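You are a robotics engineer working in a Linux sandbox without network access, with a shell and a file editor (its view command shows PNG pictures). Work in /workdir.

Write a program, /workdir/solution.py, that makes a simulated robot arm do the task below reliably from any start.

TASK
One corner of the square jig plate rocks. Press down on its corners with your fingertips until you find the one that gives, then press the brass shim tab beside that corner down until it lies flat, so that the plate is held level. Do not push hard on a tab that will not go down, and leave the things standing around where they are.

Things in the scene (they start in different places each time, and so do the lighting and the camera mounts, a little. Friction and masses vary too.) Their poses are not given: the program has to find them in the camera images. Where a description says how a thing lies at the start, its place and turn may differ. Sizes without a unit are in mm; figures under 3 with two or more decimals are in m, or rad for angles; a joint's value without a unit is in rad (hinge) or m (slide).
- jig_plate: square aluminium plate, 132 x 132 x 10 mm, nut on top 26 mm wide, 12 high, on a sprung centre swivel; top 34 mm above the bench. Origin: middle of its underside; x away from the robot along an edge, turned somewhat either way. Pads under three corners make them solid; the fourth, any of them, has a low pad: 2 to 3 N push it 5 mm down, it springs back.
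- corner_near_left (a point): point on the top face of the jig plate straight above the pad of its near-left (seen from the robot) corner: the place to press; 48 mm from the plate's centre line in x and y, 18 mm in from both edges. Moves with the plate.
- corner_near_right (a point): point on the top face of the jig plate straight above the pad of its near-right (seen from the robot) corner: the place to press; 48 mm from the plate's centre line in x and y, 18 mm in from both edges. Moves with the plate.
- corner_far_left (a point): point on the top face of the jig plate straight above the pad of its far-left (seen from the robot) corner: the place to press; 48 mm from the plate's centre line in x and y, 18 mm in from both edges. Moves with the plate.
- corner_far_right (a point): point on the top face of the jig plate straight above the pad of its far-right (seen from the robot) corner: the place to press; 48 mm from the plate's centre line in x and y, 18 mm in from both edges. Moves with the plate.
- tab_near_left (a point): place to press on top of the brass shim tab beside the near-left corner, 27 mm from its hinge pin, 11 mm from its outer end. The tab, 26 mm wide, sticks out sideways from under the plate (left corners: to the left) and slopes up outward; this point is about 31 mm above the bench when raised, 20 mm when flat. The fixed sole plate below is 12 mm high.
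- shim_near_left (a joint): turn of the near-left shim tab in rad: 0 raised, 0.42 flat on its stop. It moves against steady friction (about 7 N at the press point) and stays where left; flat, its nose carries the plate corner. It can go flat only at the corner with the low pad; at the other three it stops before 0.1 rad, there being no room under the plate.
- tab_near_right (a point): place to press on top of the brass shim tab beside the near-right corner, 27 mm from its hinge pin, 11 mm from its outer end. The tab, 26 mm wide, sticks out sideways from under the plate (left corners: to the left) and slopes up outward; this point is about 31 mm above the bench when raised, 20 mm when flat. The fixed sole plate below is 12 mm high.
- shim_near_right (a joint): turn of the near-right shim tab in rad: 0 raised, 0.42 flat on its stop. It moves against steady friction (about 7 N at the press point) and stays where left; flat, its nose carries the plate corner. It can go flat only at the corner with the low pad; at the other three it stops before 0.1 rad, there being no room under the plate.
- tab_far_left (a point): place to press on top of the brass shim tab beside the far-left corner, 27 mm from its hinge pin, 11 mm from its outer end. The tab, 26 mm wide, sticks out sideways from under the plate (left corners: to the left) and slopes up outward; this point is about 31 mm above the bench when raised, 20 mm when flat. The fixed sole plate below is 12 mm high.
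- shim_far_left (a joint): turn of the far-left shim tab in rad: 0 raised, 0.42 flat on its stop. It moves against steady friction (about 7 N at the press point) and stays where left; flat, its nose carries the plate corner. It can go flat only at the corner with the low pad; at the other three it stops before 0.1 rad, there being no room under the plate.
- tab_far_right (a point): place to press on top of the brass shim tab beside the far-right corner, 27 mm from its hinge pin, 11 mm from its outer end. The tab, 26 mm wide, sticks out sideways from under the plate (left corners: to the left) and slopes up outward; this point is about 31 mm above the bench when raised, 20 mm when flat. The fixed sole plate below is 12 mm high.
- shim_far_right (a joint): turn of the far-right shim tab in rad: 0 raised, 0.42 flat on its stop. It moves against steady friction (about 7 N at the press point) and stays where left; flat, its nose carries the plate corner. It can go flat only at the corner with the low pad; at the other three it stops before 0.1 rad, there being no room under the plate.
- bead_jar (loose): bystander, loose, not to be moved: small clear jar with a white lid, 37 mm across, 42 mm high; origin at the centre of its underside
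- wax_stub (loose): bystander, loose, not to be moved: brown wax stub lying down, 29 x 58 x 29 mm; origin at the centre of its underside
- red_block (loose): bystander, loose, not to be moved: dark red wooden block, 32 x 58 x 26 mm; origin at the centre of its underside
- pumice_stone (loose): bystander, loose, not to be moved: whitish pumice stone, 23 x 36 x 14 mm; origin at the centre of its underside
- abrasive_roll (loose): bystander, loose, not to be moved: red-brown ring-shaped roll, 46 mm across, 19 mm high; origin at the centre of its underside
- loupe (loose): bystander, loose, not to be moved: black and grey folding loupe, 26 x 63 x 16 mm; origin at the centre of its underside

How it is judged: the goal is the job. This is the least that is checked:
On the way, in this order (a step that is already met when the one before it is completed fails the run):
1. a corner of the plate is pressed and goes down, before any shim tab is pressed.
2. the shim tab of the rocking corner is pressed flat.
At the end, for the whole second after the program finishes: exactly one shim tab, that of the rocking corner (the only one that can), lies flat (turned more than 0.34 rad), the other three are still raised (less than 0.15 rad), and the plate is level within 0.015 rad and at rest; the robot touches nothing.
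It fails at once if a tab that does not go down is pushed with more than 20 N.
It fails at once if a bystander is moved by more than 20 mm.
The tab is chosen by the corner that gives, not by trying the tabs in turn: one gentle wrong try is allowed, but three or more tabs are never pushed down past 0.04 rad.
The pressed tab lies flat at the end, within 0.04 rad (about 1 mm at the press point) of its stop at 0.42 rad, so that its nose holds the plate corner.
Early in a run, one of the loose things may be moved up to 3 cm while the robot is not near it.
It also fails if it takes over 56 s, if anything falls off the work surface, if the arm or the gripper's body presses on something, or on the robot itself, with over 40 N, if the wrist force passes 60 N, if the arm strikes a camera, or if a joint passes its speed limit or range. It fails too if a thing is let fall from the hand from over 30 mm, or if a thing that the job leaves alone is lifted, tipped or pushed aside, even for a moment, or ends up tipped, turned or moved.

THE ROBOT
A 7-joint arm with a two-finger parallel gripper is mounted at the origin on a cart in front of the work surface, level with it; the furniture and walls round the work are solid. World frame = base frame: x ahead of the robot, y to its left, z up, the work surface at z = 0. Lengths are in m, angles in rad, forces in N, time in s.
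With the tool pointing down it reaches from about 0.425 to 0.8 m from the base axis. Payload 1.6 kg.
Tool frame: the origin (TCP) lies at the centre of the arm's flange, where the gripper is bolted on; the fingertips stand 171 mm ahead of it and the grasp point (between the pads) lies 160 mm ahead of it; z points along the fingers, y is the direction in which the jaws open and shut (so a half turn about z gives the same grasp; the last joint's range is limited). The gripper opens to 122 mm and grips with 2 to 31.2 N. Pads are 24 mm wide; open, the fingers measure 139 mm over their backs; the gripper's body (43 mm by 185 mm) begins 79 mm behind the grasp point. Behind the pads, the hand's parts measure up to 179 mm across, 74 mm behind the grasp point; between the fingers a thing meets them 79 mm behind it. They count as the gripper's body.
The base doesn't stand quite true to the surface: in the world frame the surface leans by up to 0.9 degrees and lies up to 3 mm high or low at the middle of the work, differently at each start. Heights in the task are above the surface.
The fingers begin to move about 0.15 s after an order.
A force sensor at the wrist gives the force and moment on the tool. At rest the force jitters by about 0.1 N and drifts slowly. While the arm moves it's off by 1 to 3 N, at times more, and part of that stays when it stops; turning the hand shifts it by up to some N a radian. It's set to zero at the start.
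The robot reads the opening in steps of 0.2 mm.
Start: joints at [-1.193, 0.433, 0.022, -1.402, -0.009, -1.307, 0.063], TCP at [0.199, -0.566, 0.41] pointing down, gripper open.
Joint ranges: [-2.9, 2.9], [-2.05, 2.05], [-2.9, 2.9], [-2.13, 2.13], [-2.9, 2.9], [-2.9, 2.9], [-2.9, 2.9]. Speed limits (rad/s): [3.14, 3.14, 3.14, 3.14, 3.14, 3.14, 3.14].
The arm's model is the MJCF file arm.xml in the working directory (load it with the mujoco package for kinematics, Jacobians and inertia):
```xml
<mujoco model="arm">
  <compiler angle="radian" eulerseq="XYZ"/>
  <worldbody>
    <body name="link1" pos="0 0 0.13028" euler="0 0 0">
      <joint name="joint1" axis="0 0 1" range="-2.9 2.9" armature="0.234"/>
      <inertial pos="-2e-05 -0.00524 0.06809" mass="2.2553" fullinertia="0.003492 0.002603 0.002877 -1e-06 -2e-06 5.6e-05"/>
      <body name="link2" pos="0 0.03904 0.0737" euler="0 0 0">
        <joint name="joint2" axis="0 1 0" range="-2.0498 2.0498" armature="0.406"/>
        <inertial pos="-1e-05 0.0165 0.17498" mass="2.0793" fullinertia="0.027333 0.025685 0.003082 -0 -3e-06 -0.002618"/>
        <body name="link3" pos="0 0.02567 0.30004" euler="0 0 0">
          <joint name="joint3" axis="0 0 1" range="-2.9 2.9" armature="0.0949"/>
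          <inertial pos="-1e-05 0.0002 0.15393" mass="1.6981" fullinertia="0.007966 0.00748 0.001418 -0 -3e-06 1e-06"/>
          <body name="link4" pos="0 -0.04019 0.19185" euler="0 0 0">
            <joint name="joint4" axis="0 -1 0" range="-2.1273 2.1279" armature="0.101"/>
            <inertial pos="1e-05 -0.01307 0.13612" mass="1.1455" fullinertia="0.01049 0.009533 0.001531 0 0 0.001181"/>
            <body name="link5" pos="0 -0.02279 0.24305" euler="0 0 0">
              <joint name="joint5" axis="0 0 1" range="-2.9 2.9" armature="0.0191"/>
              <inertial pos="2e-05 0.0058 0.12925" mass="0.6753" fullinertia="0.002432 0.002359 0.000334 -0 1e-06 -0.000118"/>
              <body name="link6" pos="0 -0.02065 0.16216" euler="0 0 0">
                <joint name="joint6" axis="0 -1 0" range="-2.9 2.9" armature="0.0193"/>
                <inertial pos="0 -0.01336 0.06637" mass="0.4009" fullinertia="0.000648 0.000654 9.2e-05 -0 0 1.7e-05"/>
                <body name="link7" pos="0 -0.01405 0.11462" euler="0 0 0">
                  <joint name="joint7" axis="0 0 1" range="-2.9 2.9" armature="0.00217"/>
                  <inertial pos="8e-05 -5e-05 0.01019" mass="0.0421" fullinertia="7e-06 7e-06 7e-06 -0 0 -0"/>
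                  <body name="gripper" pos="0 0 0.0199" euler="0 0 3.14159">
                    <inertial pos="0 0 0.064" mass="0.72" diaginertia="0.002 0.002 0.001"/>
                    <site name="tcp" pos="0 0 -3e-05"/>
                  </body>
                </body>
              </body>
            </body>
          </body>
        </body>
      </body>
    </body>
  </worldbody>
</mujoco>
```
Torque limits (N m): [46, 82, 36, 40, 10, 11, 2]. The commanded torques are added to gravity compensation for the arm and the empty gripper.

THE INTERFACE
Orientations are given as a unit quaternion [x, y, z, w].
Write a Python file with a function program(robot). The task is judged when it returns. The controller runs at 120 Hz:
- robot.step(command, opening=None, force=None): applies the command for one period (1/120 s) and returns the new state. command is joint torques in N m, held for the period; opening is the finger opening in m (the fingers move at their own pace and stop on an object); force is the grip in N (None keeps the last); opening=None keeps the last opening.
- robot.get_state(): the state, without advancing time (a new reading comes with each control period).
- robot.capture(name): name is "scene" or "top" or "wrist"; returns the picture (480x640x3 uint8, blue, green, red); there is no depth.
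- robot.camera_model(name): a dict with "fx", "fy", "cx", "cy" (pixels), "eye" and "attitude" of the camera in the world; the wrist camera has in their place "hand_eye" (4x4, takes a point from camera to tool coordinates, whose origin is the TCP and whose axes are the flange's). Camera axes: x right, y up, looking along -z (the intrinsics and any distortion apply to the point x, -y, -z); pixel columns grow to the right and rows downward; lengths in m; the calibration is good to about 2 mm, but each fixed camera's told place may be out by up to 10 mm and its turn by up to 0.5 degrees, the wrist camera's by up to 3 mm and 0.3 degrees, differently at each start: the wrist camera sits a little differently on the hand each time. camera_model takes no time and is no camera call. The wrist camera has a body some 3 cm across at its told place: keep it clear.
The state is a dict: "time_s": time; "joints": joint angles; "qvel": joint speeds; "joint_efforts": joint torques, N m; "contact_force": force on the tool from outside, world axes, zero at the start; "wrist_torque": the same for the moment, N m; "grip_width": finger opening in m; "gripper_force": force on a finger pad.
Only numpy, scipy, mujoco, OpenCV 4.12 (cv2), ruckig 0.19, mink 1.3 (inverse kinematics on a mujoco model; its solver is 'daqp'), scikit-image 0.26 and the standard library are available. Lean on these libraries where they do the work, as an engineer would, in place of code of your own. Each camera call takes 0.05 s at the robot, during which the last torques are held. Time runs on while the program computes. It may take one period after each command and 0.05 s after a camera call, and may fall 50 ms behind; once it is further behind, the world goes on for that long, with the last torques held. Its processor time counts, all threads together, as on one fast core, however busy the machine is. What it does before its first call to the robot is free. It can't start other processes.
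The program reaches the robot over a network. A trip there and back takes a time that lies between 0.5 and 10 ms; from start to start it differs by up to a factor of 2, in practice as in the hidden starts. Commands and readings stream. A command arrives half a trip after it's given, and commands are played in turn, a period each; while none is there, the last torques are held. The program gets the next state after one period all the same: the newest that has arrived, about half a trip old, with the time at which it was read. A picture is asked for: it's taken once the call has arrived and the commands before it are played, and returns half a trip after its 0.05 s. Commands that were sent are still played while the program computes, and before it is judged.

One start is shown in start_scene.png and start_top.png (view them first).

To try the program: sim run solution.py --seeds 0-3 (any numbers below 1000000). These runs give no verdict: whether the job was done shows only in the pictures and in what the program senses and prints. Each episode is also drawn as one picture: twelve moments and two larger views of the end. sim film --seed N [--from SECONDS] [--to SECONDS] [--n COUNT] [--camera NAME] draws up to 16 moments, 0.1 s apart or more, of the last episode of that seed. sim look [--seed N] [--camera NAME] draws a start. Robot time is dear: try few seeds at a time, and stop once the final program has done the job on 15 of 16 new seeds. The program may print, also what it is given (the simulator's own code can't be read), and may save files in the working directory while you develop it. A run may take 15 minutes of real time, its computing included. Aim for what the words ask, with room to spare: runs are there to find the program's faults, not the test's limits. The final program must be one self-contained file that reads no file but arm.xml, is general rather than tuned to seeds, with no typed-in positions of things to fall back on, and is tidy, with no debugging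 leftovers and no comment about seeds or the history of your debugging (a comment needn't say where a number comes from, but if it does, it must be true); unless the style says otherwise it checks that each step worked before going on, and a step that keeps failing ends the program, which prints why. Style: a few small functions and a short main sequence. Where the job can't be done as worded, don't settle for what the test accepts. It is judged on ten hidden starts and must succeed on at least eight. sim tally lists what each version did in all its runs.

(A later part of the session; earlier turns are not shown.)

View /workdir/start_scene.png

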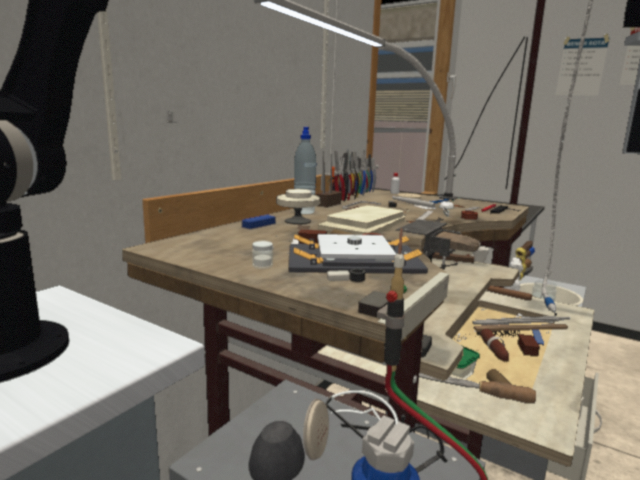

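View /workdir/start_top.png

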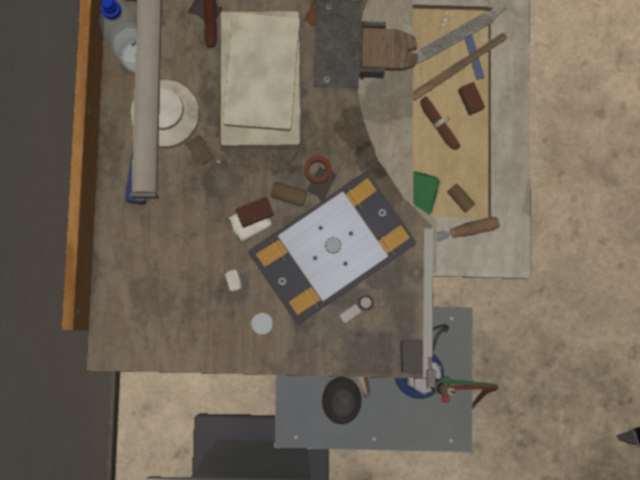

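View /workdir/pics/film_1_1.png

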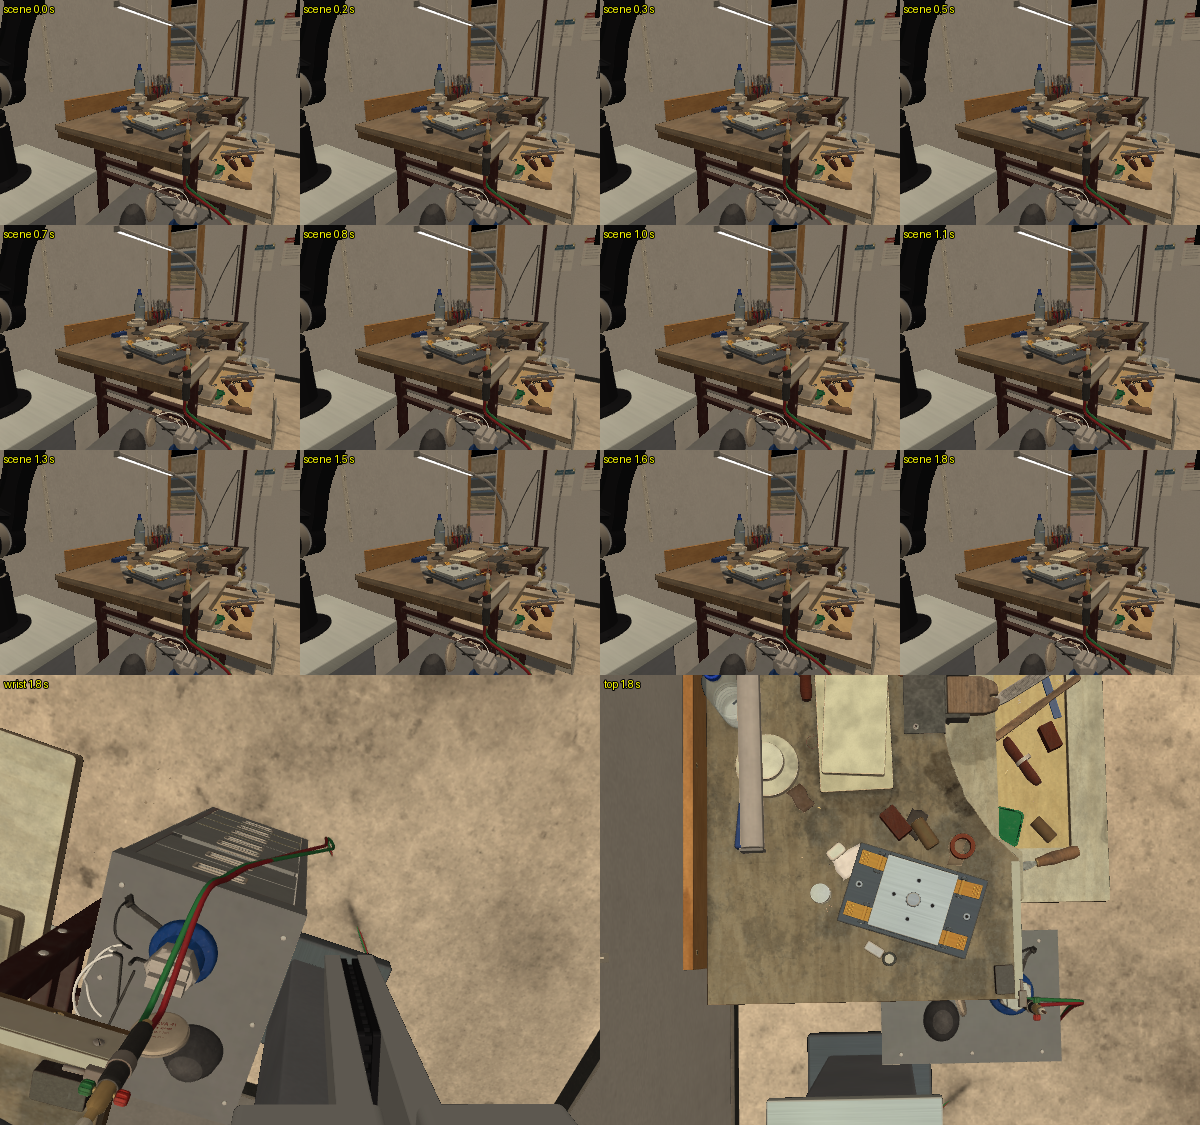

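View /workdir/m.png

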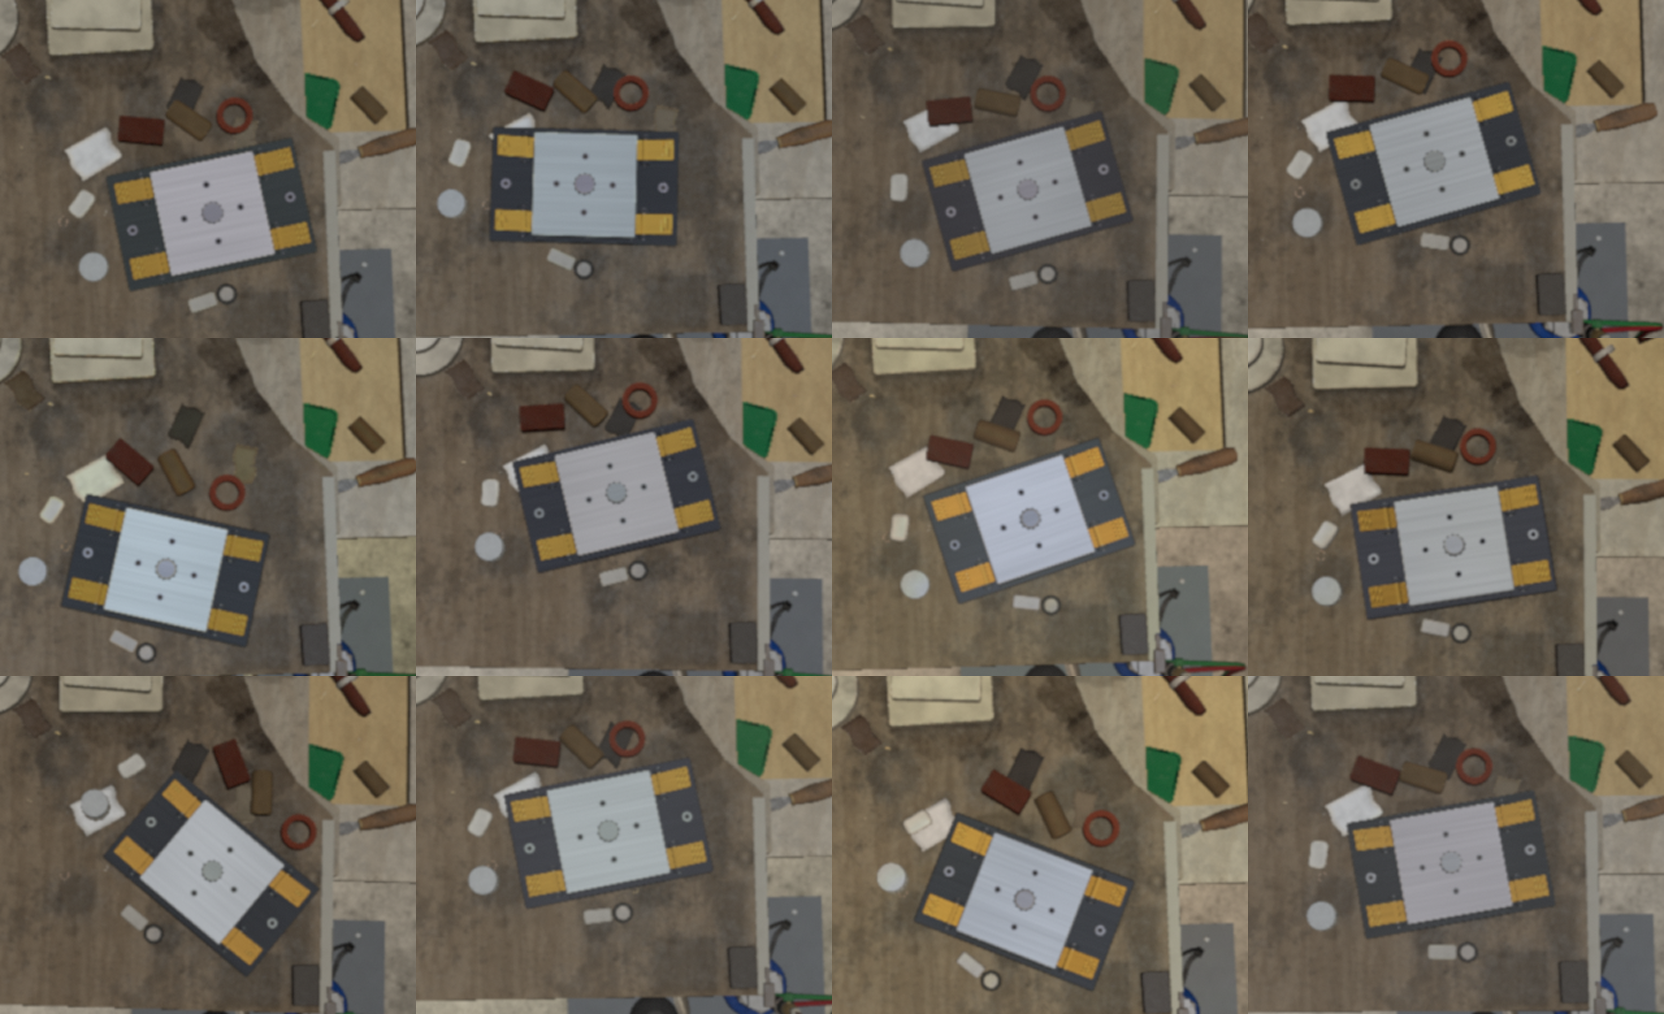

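```bash
cd /workdir; sim look --seed 1 --camera scene; python -c "
import cv2,numpy as np
a=cv2.imread('pics/look_17.png');b=cv2.imread('pics/look_1.png')
cv2.imwrite('m.png',cv2.resize(np.hstack([a[:,160:],b[:,:560]]),None,fx=2,fy=2,interpolation=cv2.INTER_CUBIC))"
```

View /workdir/m.png

```text
picture: /workdir/pics/look_17.png
```

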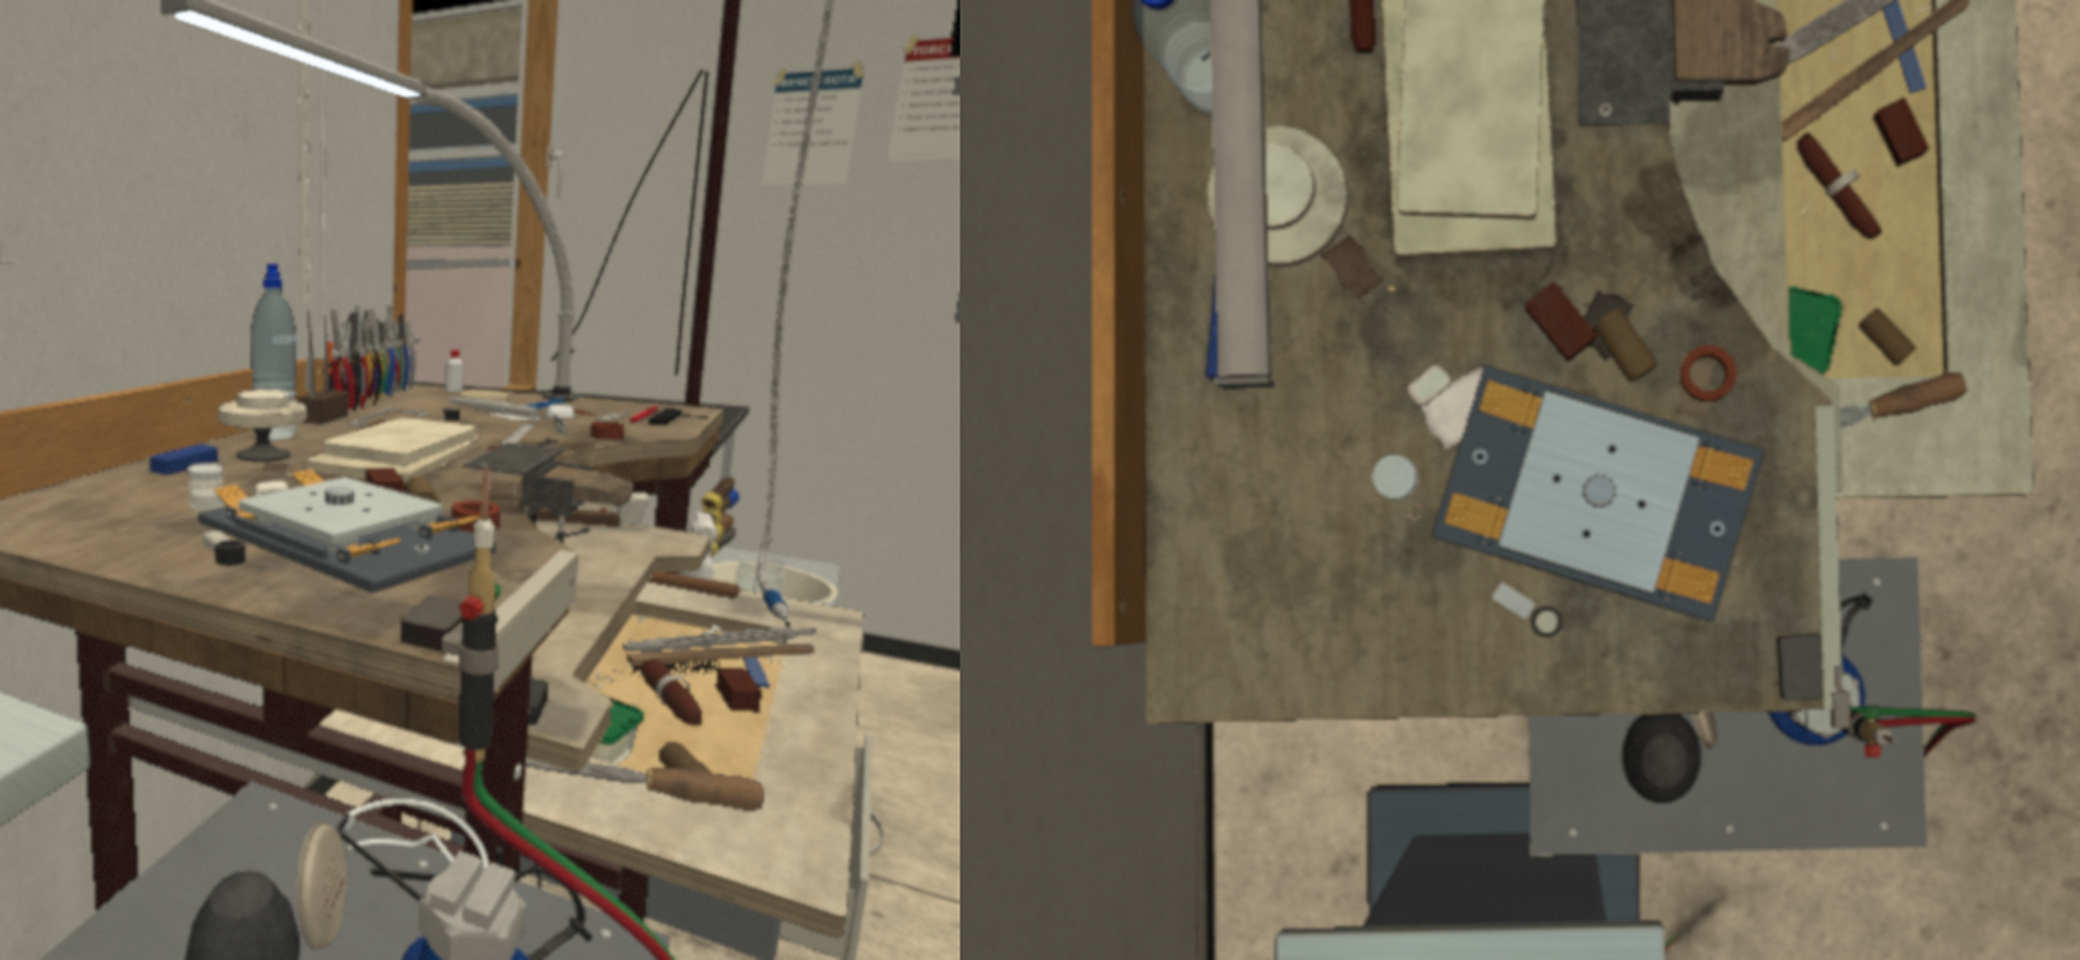

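```bash
cd /workdir; cat > dev/tri.py <<'E'
import numpy as np, mujoco
from scipy.spatial.transform import Rotation as R
np.set_printoptions(precision=3,suppress=True)
S=(445.06,318.73,236.22,np.array([-0.1571,-0.5072,0.2576]),R.from_quat([0.5376,-0.2946,-0.3877,0.6884]).as_matrix())
T=(818.71,304.67,245.43,np.array([0.4417,-0.0702,1.3587]),R.from_quat([-0.0141,0.0171,0.7136,-0.7002]).as_matrix())
def ray(c,u,v):
    d=c[4]@np.array([(u-c[1])/c[0],-(v-c[2])/c[0],-1]);return c[3],d/np.linalg.norm(d)
def tri(a,b):
    o,d=ray(S,a[0]/2+160,a[1]/2);p,e=ray(T,(b[0]-960)/2,b[1]/2)
    t=np.linalg.lstsq(np.c_[d,-e],p-o,rcond=None)[0];return o+t[0]*d,p+t[1]*e
for n,a,b in [('nut',(339,491),(1599,490)),('lamp',(175,8),(1245,384)),('rail',(572,552),(1825,407)),('torch',(487,472),(1888,737)),('jar',(205,468),(1394,476))]: print(n,*tri(a,b))
print(ray(S,770/2+160,580/2),ray(S,830/2+160,0))
m=mujoco.MjModel.from_xml_path('arm.xml');d=mujoco.MjData(m)
d.qpos[:]=[-1.193,0.433,0.022,-1.402,-0.009,-1.307,0.063];mujoco.mj_forward(m,d)
print(d.site_xpos,d.site_xmat.reshape(3,3),d.xpos)
E
python dev/tri.py
```

```text
nut [ 0.509 -0.115  0.042] [ 0.5   -0.1    0.041]
lamp [0.554 0.086 0.474] [0.542 0.1   0.475]
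rail [ 0.574 -0.31  -0.002] [ 0.568 -0.292 -0.005]
torch [ 0.315 -0.328  0.13 ] [ 0.307 -0.311  0.127]
jar [0.525 0.051 0.039] [0.515 0.065 0.04 ]
(array([-0.157, -0.507,  0.258]), array([ 0.943,  0.057, -0.329])) (array([-0.157, -0.507,  0.258]), array([0.977, 0.068, 0.204]))
[[ 0.199 -0.566  0.41 ]] [[ 0.331 -0.944  0.   ]
 [-0.944 -0.331  0.   ]
 [-0.    -0.001 -1.   ]] [[ 0.     0.     0.   ]
 [ 0.     0.     0.13 ]
 [ 0.036  0.014  0.204]
 [ 0.107 -0.093  0.476]
 [ 0.099 -0.184  0.65 ]
 [ 0.17  -0.408  0.586]
 [ 0.212 -0.561  0.544]
 [ 0.199 -0.566  0.429]
 [ 0.199 -0.566  0.41 ]]
```

```bash
cd /workdir; cat > dev/base.py <<'E'
import cv2
import mink
import mujoco
import numpy as np
from ruckig import InputParameter, Ruckig, Trajectory
from scipy.spatial.transform import Rotation
import pickle
DT=1/120
TIP=0.171
class Arm:
    def __init__(self, robot):
        self.model = mujoco.MjModel.from_xml_path("arm.xml")
        self.data = mujoco.MjData(self.model)
        self.ik = mink.Configuration(self.model)
        self.reach = mink.FrameTask("tcp", "site", position_cost=1.0, orientation_cost=1.0)
        self.posture = mink.PostureTask(self.model, cost=[0,0,0.1,0,0,0,0])
        self.posture.set_target(np.zeros(7))
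        self.robot = robot
        self.state = robot.get_state()
        self.q = np.array(self.state["joints"]); self.qd=np.zeros(7)
        self.bias=np.zeros(7); self.log=[]; self.tag=0
    def tool(self,q=None):
        self.data.qpos[:] = self.state["joints"] if q is None else q
        mujoco.mj_kinematics(self.model,self.data)
        T=np.eye(4);T[:3,:3]=self.data.site_xmat[0].reshape(3,3);T[:3,3]=self.data.site_xpos[0]
        return T
    def tip(self,q=None): return (self.tool(q)@[0,0,TIP,1])[:3]
    def solve(self,tip,yaw,n=1):
        rot=mink.SO3.from_z_radians(yaw)@mink.SO3.from_x_radians(np.pi)
        self.reach.set_target(mink.SE3.from_rotation_and_translation(rot,tip+[0,0,TIP]))
        self.ik.update(self.q)
        for _ in range(n):
            self.ik.integrate_inplace(mink.solve_ik(self.ik,[self.reach,self.posture],1.0,"daqp",damping=1e-6),1.0)
        return self.ik.q
    def servo(self,q,opening=0.0):
        qd=(q-self.q)/DT; qdd=(qd-self.qd)/DT
        self.q,self.qd=q,qd
        self.data.qpos[:]=q; self.data.qvel[:]=qd
        mujoco.mj_forward(self.model,self.data)
        M=np.zeros((7,7)); mujoco.mj_fullM(self.model,M,self.data.qM) if hasattr(self.data,'qM') else mujoco.mj_fullM(self.model,self.data,M)
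        e=q-1.5*DT*qd-self.state["joints"]; ed=qd-self.state["qvel"]
        P=M@(450*e)+np.array([0,0,0,0,4,4,1.5])*e
        self.bias+=5*DT*P
        tau=M@(np.clip(qdd,-8,8)+32*ed)+P+self.bias
        self.state=self.robot.step(tau,opening=opening)
        s=self.state
        self.log.append(np.r_[s["time_s"],self.tag,q,s["joints"],s["qvel"],tau,s["contact_force"],self.tip(q),self.tip(),s["wrist_torque"]])
    def hold(self,t):
        for _ in range(round(t/DT)): self.servo(self.q)
    def move_joints(self,goal):
        for q in profile(self.q,goal,1.2,2.5,12): self.servo(q)
def profile(a,b,v,acc,j):
    n=len(a);i=InputParameter(n);i.current_position=list(a);i.target_position=list(b)
    i.max_velocity=list(np.ones(n)*v);i.max_acceleration=list(np.ones(n)*acc);i.max_jerk=list(np.ones(n)*j)
    import ruckig; i.synchronization=ruckig.Synchronization.Phase
    t=Trajectory(n);Ruckig(n).calculate(i,t)
    for k in np.arange(DT,t.duration+DT,DT): yield np.array(t.at_time(min(k,t.duration))[0])
E
cat dev/base.py > p1.py; cat >> p1.py <<'E'
def program(robot):
    a=Arm(robot); out=[]
    a.hold(0.1)
    out.append((robot.capture("top"),robot.camera_model("top"),None))
    c=np.array([0.5,-0.1]); y0=-0.28
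    for yaw in (y0,y0-1.57,y0+1.57):
        p=c-0.04*np.array([np.cos(yaw),np.sin(yaw)])
        a.tag+=1
        a.move_joints(a.solve(np.r_[p,0.19],yaw,30)); a.hold(0.6)
        out.append((robot.capture("wrist"),robot.camera_model("wrist"),a.tool()))
        print(a.q,a.tip(),a.tip(a.q))
    out.append((robot.capture("scene"),robot.camera_model("scene"),None))
    pickle.dump((out,np.array(a.log)),open("/workdir/dev/p1.pkl","wb"))
E
python - <<'E'
import sys; sys.path.insert(0,'dev')
from base import *
class R:
    def get_state(s): return dict(time_s=0,joints=np.array([-1.193,0.433,0.022,-1.402,-0.009,-1.307,0.063]),qvel=np.zeros(7),contact_force=np.zeros(3),wrist_torque=np.zeros(3))
    def step(s,*a,**k): return s.get_state()
np.set_printoptions(precision=3,suppress=True)
a=Arm(R())
for yaw in (-0.28,-1.85,1.29):
    q=a.solve(np.array([.46,-.1,.19]),yaw,30);print(q,a.tip(q)); a.move_joints(q)
print(mujoco.__version__)
import matplotlib
E
```

```text
[-0.144  0.227 -0.    -1.826 -0.    -1.089  0.136] [ 0.46 -0.1   0.19]
Traceback (most recent call last):
  File "<stdin>", line 9, in <module>
  File "/workdir/dev/base.py", line 51, in move_joints
    for q in profile(self.q,goal,1.2,2.5,12): self.servo(q)
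                                              ~~~~~~~~~~^^^
  File "/workdir/dev/base.py", line 40, in servo
    M=np.zeros((7,7)); mujoco.mj_fullM(self.model,M,self.data.qM) if hasattr(self.data,'qM') else mujoco.mj_fullM(self.model,self.data,M)
                       ~~~~~~~~~~~~~~~^^^^^^^^^^^^^^^^^^^^^^^^^^^
TypeError: mj_fullM(): incompatible function arguments. The following argument types are supported:
    1. (m: mujoco._structs.MjModel, d: mujoco._structs.MjData, dst: typing.Annotated[numpy.typing.NDArray[numpy.float64], "[m, n]", "flags.writeable", "flags.c_contiguous"]) -> None

Invoked with: <mujoco._structs.MjModel object at 0x7fe8095958b0>, array([[0., 0., 0., 0., 0., 0., 0.],
       [0., 0., 0., 0., 0., 0., 0.],
       [0., 0., 0., 0., 0., 0., 0.],
       [0., 0., 0., 0., 0., 0., 0.],
       [0., 0., 0., 0., 0., 0., 0.],
       [0., 0., 0., 0., 0., 0., 0.],
       [0., 0., 0., 0., 0., 0., 0.]]), array([ 1.114,  1.955, -0.072,  0.488,  0.092,  0.533,  0.489,  0.004,
       -0.384,  0.006,  0.052, -0.017,  0.081,  0.019,  0.1  ,  0.053,
       -0.002,  0.052,  0.016,  0.026,  0.007,  0.003, -0.   ,  0.   ,
        0.   , -0.001,  0.   , -0.001])
```

```bash
cd /workdir; sed -i 's/M=np.zeros((7,7)); mujoco.mj_fullM.*/M=np.zeros((7,7)); mujoco.mj_fullM(self.model,self.data,M)/' dev/base.py p1.py; sim run p1.py --seeds 1; python -c "import matplotlib; print(matplotlib.__version__)"; ls dev
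```

```text
seed 1: ran (10.54 s)
  peaks (forces smoothed over 0.04 s; joint_speed as a share of its limit): {'wrist_N': 4.31, 'joint_speed': 0.53}
  printed:
    [-1.20174949e-01  2.25335798e-01 -7.48099499e-18 -1.82776300e+00
     -1.03186909e-14 -1.08849386e+00  1.59827705e-01] [ 0.462344   -0.08938152  0.18971175] [ 0.46155778 -0.08894577  0.19      ]
    [-5.57666588e-02  3.08270867e-01 -8.20399404e-21 -1.71510262e+00
     -2.96137364e-11 -1.11821917e+00  1.79423599e+00] [ 0.51194713 -0.0592831   0.18986757] [ 0.51102361 -0.06154899  0.19      ]
    [-2.10991899e-01  2.96085693e-01 -4.89159854e-21 -1.73218845e+00
      3.00334187e-12 -1.11331852e+00 -1.50098925e+00] [ 0.49032496 -0.13263798  0.18979483] [ 0.48891516 -0.1384334   0.19      ]
seed 1 drawn, picture: /workdir/pics/film_2_1.png
1 run
base.py
p1.pkl
tri.py
Traceback (most recent call last):
  File "<string>", line 1, in <module>
    import matplotlib; print(matplotlib.__version__)
    ^^^^^^^^^^^^^^^^^
ModuleNotFoundError: No module named 'matplotlib'
```

```bash
cd /workdir; cat > dev/plot.py <<'E'
import cv2,numpy as np
COL=[(200,0,0),(0,150,0),(0,0,220),(0,150,200),(180,0,180),(150,150,0),(0,0,0)]
def plot(t,panels,fn,W=1500,H=220):
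    ims=[]
    for name,Y in panels:
        Y=np.asarray(Y).reshape(len(t),-1);im=np.full((H,W,3),255,np.uint8);lo,hi=np.nanmin(Y),np.nanmax(Y)+1e-9
        X=60+(t-t[0])/(t[-1]-t[0])*(W-70)
        for v in np.linspace(lo,hi,6):
            y=int(H-15-(v-lo)/(hi-lo)*(H-30));cv2.line(im,(60,y),(W,y),(225,)*3);cv2.putText(im,f'{v:.3g}',(0,y+4),0,.4,(0,0,0))
        for s in np.arange(np.ceil(t[0]),t[-1]):
            x=int(60+(s-t[0])/(t[-1]-t[0])*(W-70));cv2.line(im,(x,0),(x,H),(225,)*3);cv2.putText(im,f'{s:.0f}',(x,H-2),0,.4,(0,0,0))
        for k in range(Y.shape[1]):
            cv2.polylines(im,[np.c_[X,H-15-(Y[:,k]-lo)/(hi-lo)*(H-30)].astype(np.int32)],False,COL[k],1,cv2.LINE_AA)
        cv2.putText(im,name,(70,12),0,.5,(0,0,0));ims.append(im)
    cv2.imwrite(fn,np.vstack(ims))
E
python - <<'E'
import sys; sys.path.insert(0,'dev')
from plot import *; import pickle
o,L=pickle.load(open('dev/p1.pkl','rb'))
cv2.imwrite('m.png',np.vstack([np.hstack([o[1][0],o[2][0]]),np.hstack([o[3][0],o[4][0]])]))
plot(L[:,0],[('e',L[:,2:9]-L[:,9:16]),('qvel',L[:,16:23]),('tau',L[:,23:30]),('tau wrist',L[:,27:30]),('F',L[:,30:33]),('tip err',1e3*(L[:,33:36]-L[:,36:39]))],'g.png')
print(np.unique(np.round(np.diff(L[:,0]),4),return_counts=True))
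E
```

View /workdir/m.png

View /workdir/g.png

```text
(array([0.0083, 0.0084, 0.0583]), array([715, 360,   3]))
```

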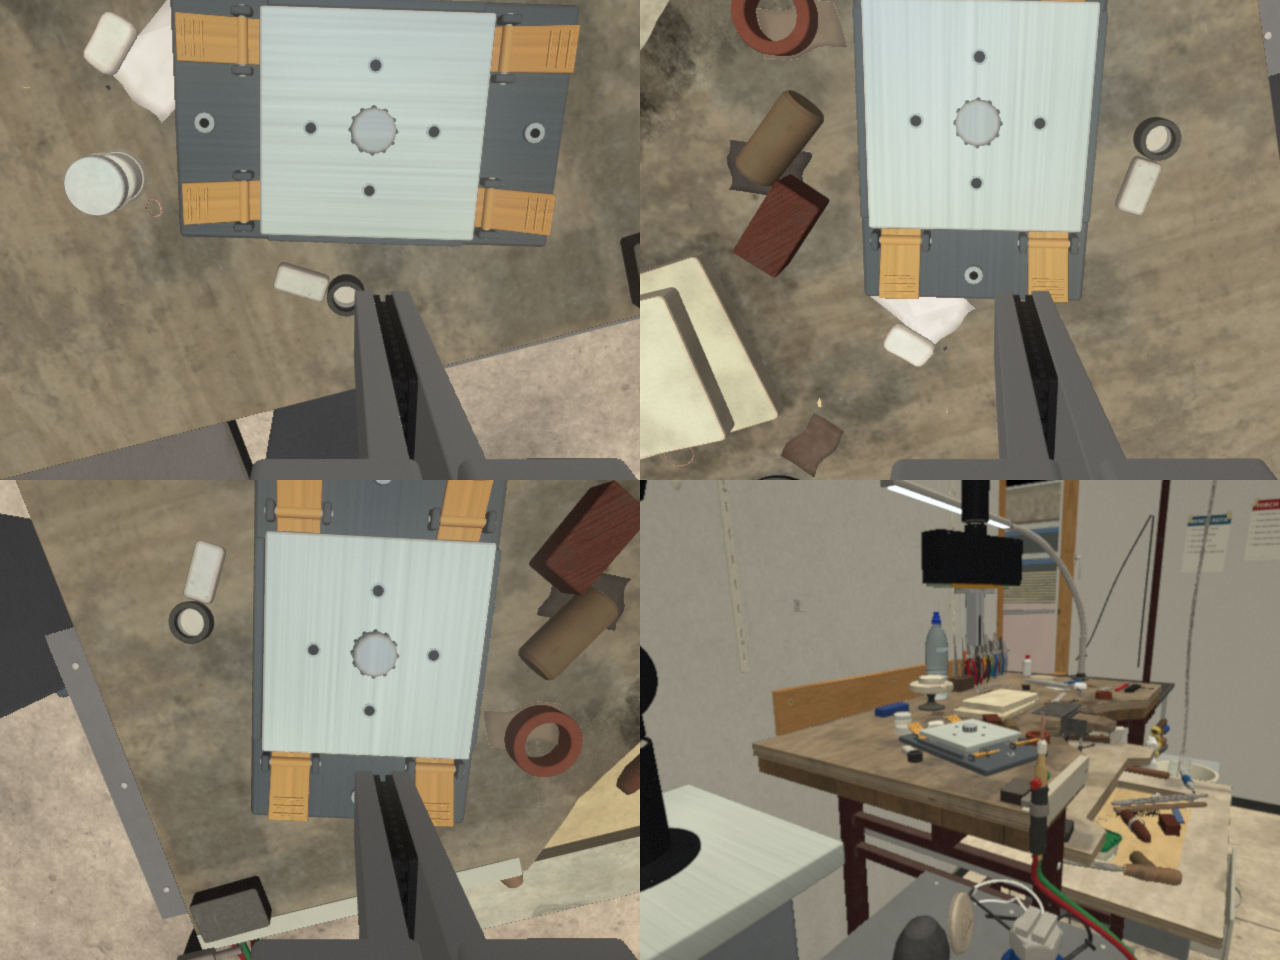

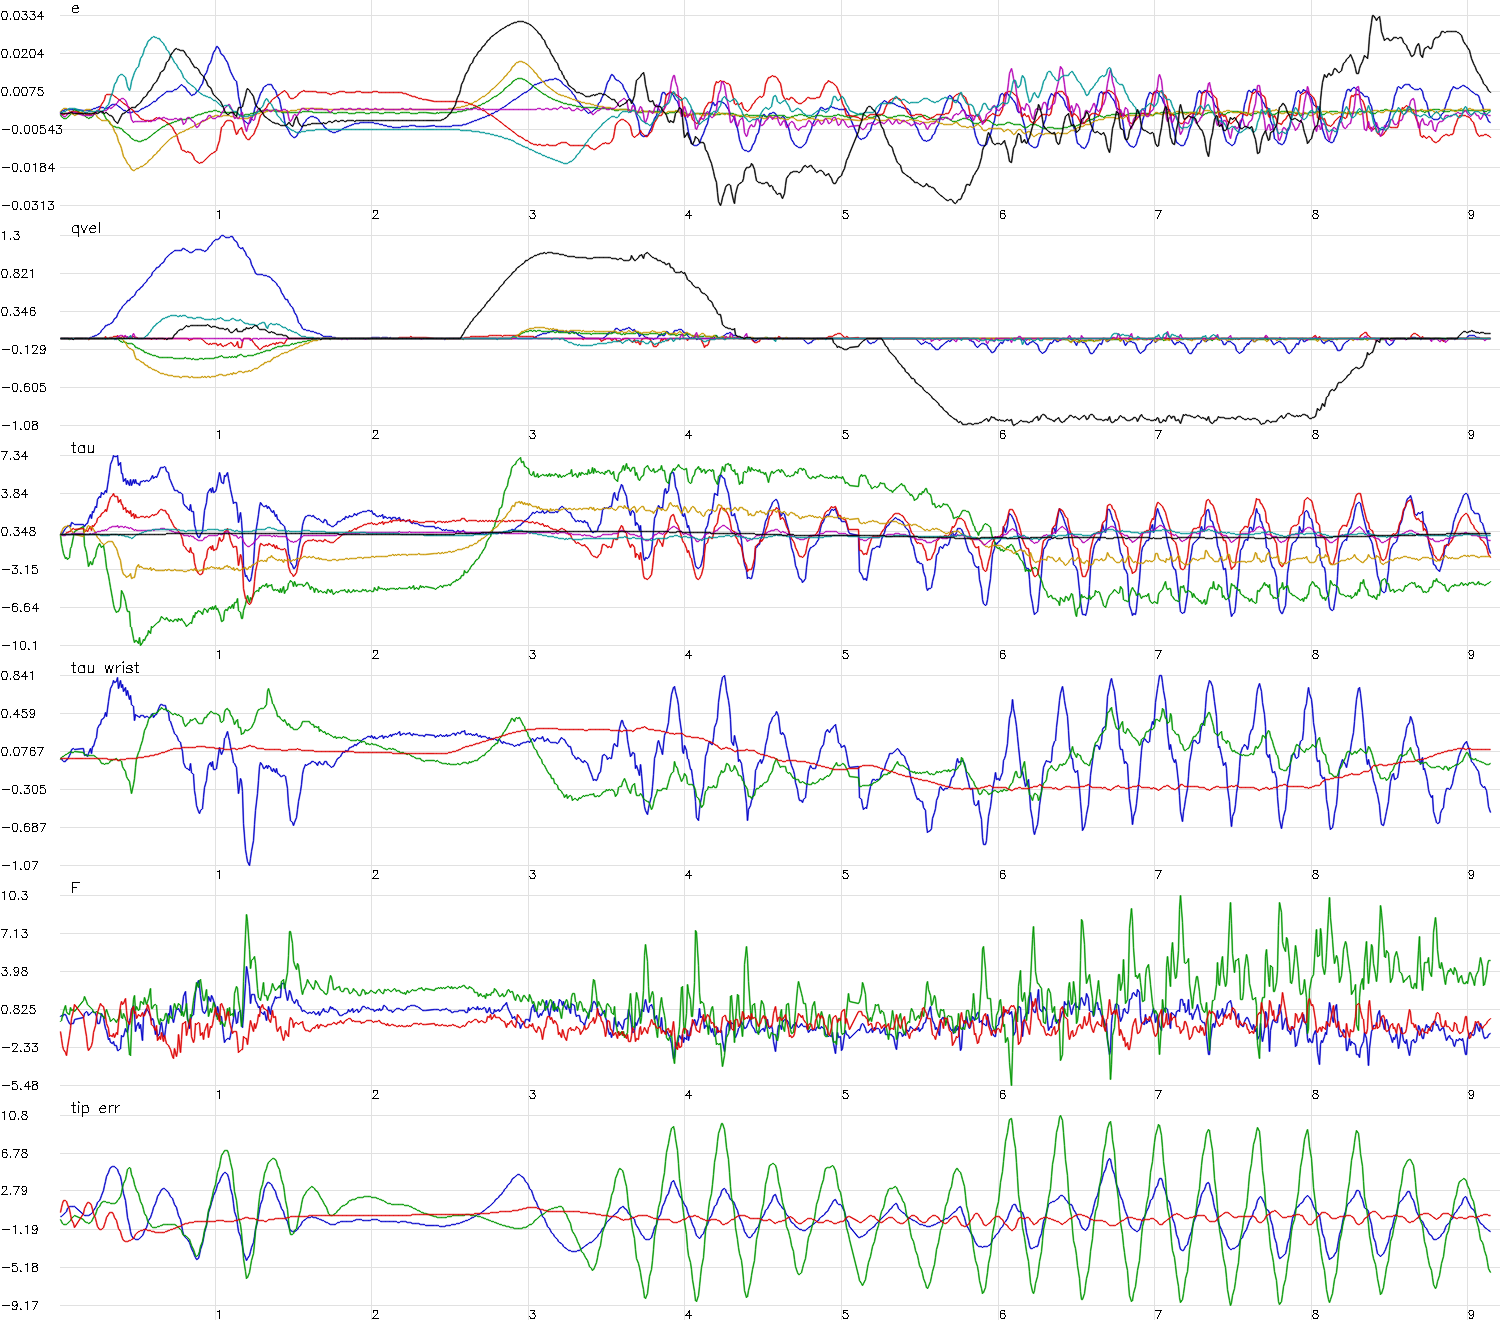

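```bash
cd /workdir; cat > dev/ident.py <<'E'
import sys; sys.path.insert(0,'dev')
from plot import *; import pickle, mujoco
from scipy.signal import savgol_filter as sg
np.set_printoptions(precision=3,suppress=True,linewidth=150)
o,L=pickle.load(open('dev/p1.pkl','rb'))
t=L[:,0];q=L[:,9:16];v=L[:,16:23];tau=L[:,23:30]
s=(t>5.5)&(t<8.5)
vq=np.gradient(q,t,axis=0)
for j in (0,2,4,6):
    print(j,[round(np.std((np.roll(vq[:,j],k)-v[:,j])[s]),4) for k in range(-1,6)])
s=(t>6)&(t<7.2)
plot(t[s],[('v1',np.c_[vq[s,0],v[s,0]]),('tau',tau[s][:,[0,2,4]]),('v3',np.c_[vq[s,2],v[s,2]]),('v5',np.c_[vq[s,4],v[s,4]]),('q',q[s][:,[2,4]]),('F',L[s,30:33])],'g.png')
m=mujoco.MjModel.from_xml_path('arm.xml');d=mujoco.MjData(m);m.opt.gravity[:]=0;m.opt.disableflags|=mujoco.mjtDisableBit.mjDSBL_CONSTRAINT
a=sg(q,9,3,deriv=2,delta=1/120,axis=0);vs=sg(q,9,3,deriv=1,delta=1/120,axis=0)
ID=[]
for i in range(len(t)):
    d.qpos[:]=q[i];d.qvel[:]=vs[i];d.qacc[:]=a[i];mujoco.mj_inverse(m,d);ID.append(d.qfrc_inverse.copy())
ID=np.array(ID);M=np.zeros((7,7));mujoco.mj_fullM(m,d,M);print(M)
ok=np.convolve(np.r_[0,np.diff(t)>0.01],np.ones(15),'same')==0
for j in range(7):
  for k in (0,1,2,3,4):
    s=ok&(abs(vs[:,j])>0.025);A=np.c_[ID[:,j],np.sign(vs[:,j]),vs[:,j],np.ones(len(t))][s];b=np.roll(tau[:,j],k)[s]
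    x=np.linalg.lstsq(A,b,rcond=None)[0];print(j,k,x,np.std(A@x-b).round(3))
print(q[230:250,:3]*1e3)
E
python dev/ident.py
```

View /workdir/g.png

```text
0 [np.float64(0.1064), np.float64(0.1105), np.float64(0.1147), np.float64(0.1204), np.float64(0.1273), np.float64(0.1338), np.float64(0.1397)]
2 [np.float64(0.1069), np.float64(0.1073), np.float64(0.1076), np.float64(0.108), np.float64(0.1083), np.float64(0.1087), np.float64(0.1093)]
4 [np.float64(0.1764), np.float64(0.1731), np.float64(0.1685), np.float64(0.1674), np.float64(0.1691), np.float64(0.1712), np.float64(0.1731)]
6 [np.float64(0.1581), np.float64(0.1511), np.float64(0.1478), np.float64(0.153), np.float64(0.1613), np.float64(0.168), np.float64(0.1727)]
[[ 0.84  -0.073  0.438  0.011  0.078  0.006 -0.001]
 [-0.073  1.685  0.074 -0.262  0.014  0.018  0.   ]
 [ 0.438  0.074  0.468  0.028  0.07   0.016 -0.001]
 [ 0.011 -0.262  0.028  0.515 -0.017  0.065 -0.   ]
 [ 0.078  0.014  0.07  -0.017  0.048 -0.003  0.   ]
 [ 0.006  0.018  0.016  0.065 -0.003  0.053 -0.   ]
 [-0.001  0.    -0.001 -0.     0.    -0.     0.003]]
0 0 [ 0.987  0.681  2.665 -0.309] 1.408
0 1 [ 0.948  0.962  2.597 -0.392] 1.41
0 2 [ 0.89   1.187  2.577 -0.453] 1.451
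0 3 [ 0.809  1.377  2.589 -0.505] 1.515
0 4 [ 0.706  1.544  2.614 -0.551] 1.606
1 0 [ 0.969  4.129 11.682 -0.105] 2.123
1 1 [ 0.962  4.172 11.7   -0.097] 2.069
1 2 [ 0.943  4.174 11.927 -0.091] 2.052
1 3 [ 0.92   4.111 12.535 -0.068] 2.061
1 4 [ 0.842  4.006 13.525 -0.026] 2.074
2 0 [ 1.052  0.542  0.142 -0.044] 0.809
2 1 [ 1.005  0.666  1.378 -0.036] 0.858
2 2 [ 0.928  0.749  2.506 -0.011] 0.955
2 3 [0.839 0.806 3.306 0.007] 1.065
2 4 [0.734 0.797 4.13  0.033] 1.17
3 0 [ 1.117  1.621  2.751 -0.076] 1.094
3 1 [ 0.978  1.659  2.75  -0.085] 1.073
3 2 [ 0.821  1.647  2.922 -0.078] 1.077
3 3 [ 0.68   1.613  3.14  -0.07 ] 1.097
3 4 [ 0.589  1.572  3.361 -0.054] 1.102
4 0 [ 0.839  0.038  0.374 -0.003] 0.207
4 1 [0.759 0.051 0.635 0.   ] 0.226
4 2 [ 0.647  0.052  0.803 -0.001] 0.257
4 3 [ 0.521  0.045  0.863 -0.002] 0.285
4 4 [ 0.4    0.034  0.857 -0.005] 0.311
5 0 [ 0.627 -0.022  1.675 -0.028] 0.206
5 1 [ 0.569 -0.014  1.693 -0.031] 0.201
5 2 [ 0.469 -0.011  1.694 -0.034] 0.2
5 3 [ 0.368 -0.01   1.686 -0.037] 0.2
5 4 [ 0.271 -0.008  1.66  -0.04 ] 0.202
6 0 [0.937 0.039 0.209 0.003] 0.041
6 1 [0.751 0.039 0.209 0.003] 0.04
6 2 [0.525 0.039 0.209 0.004] 0.04
6 3 [0.324 0.039 0.209 0.003] 0.041
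6 4 [0.182 0.04  0.208 0.003] 0.041
[[-116.973  225.337   -7.15 ]
 [-116.971  225.332   -7.142]
 [-116.963  225.318   -7.135]
 [-116.911  225.306   -7.145]
 [-116.825  225.301   -7.18 ]
 [-116.746  225.297   -7.189]
 [-116.663  225.3     -7.188]
 [-116.591  225.307   -7.175]
 [-116.514  225.313   -7.146]
 [-116.409  225.326   -7.135]
 [-116.28   225.327   -7.128]
 [-116.155  225.331   -7.111]
 [-116.033  225.323   -7.096]
 [-115.925  225.314   -7.074]
 [-115.83   225.301   -7.053]
 [-115.731  225.289   -7.039]
 [-115.618  225.286   -7.041]
 [-115.507  225.29    -7.061]
 [-115.428  225.295   -7.059]
 [-115.37   225.307   -7.055]]
```

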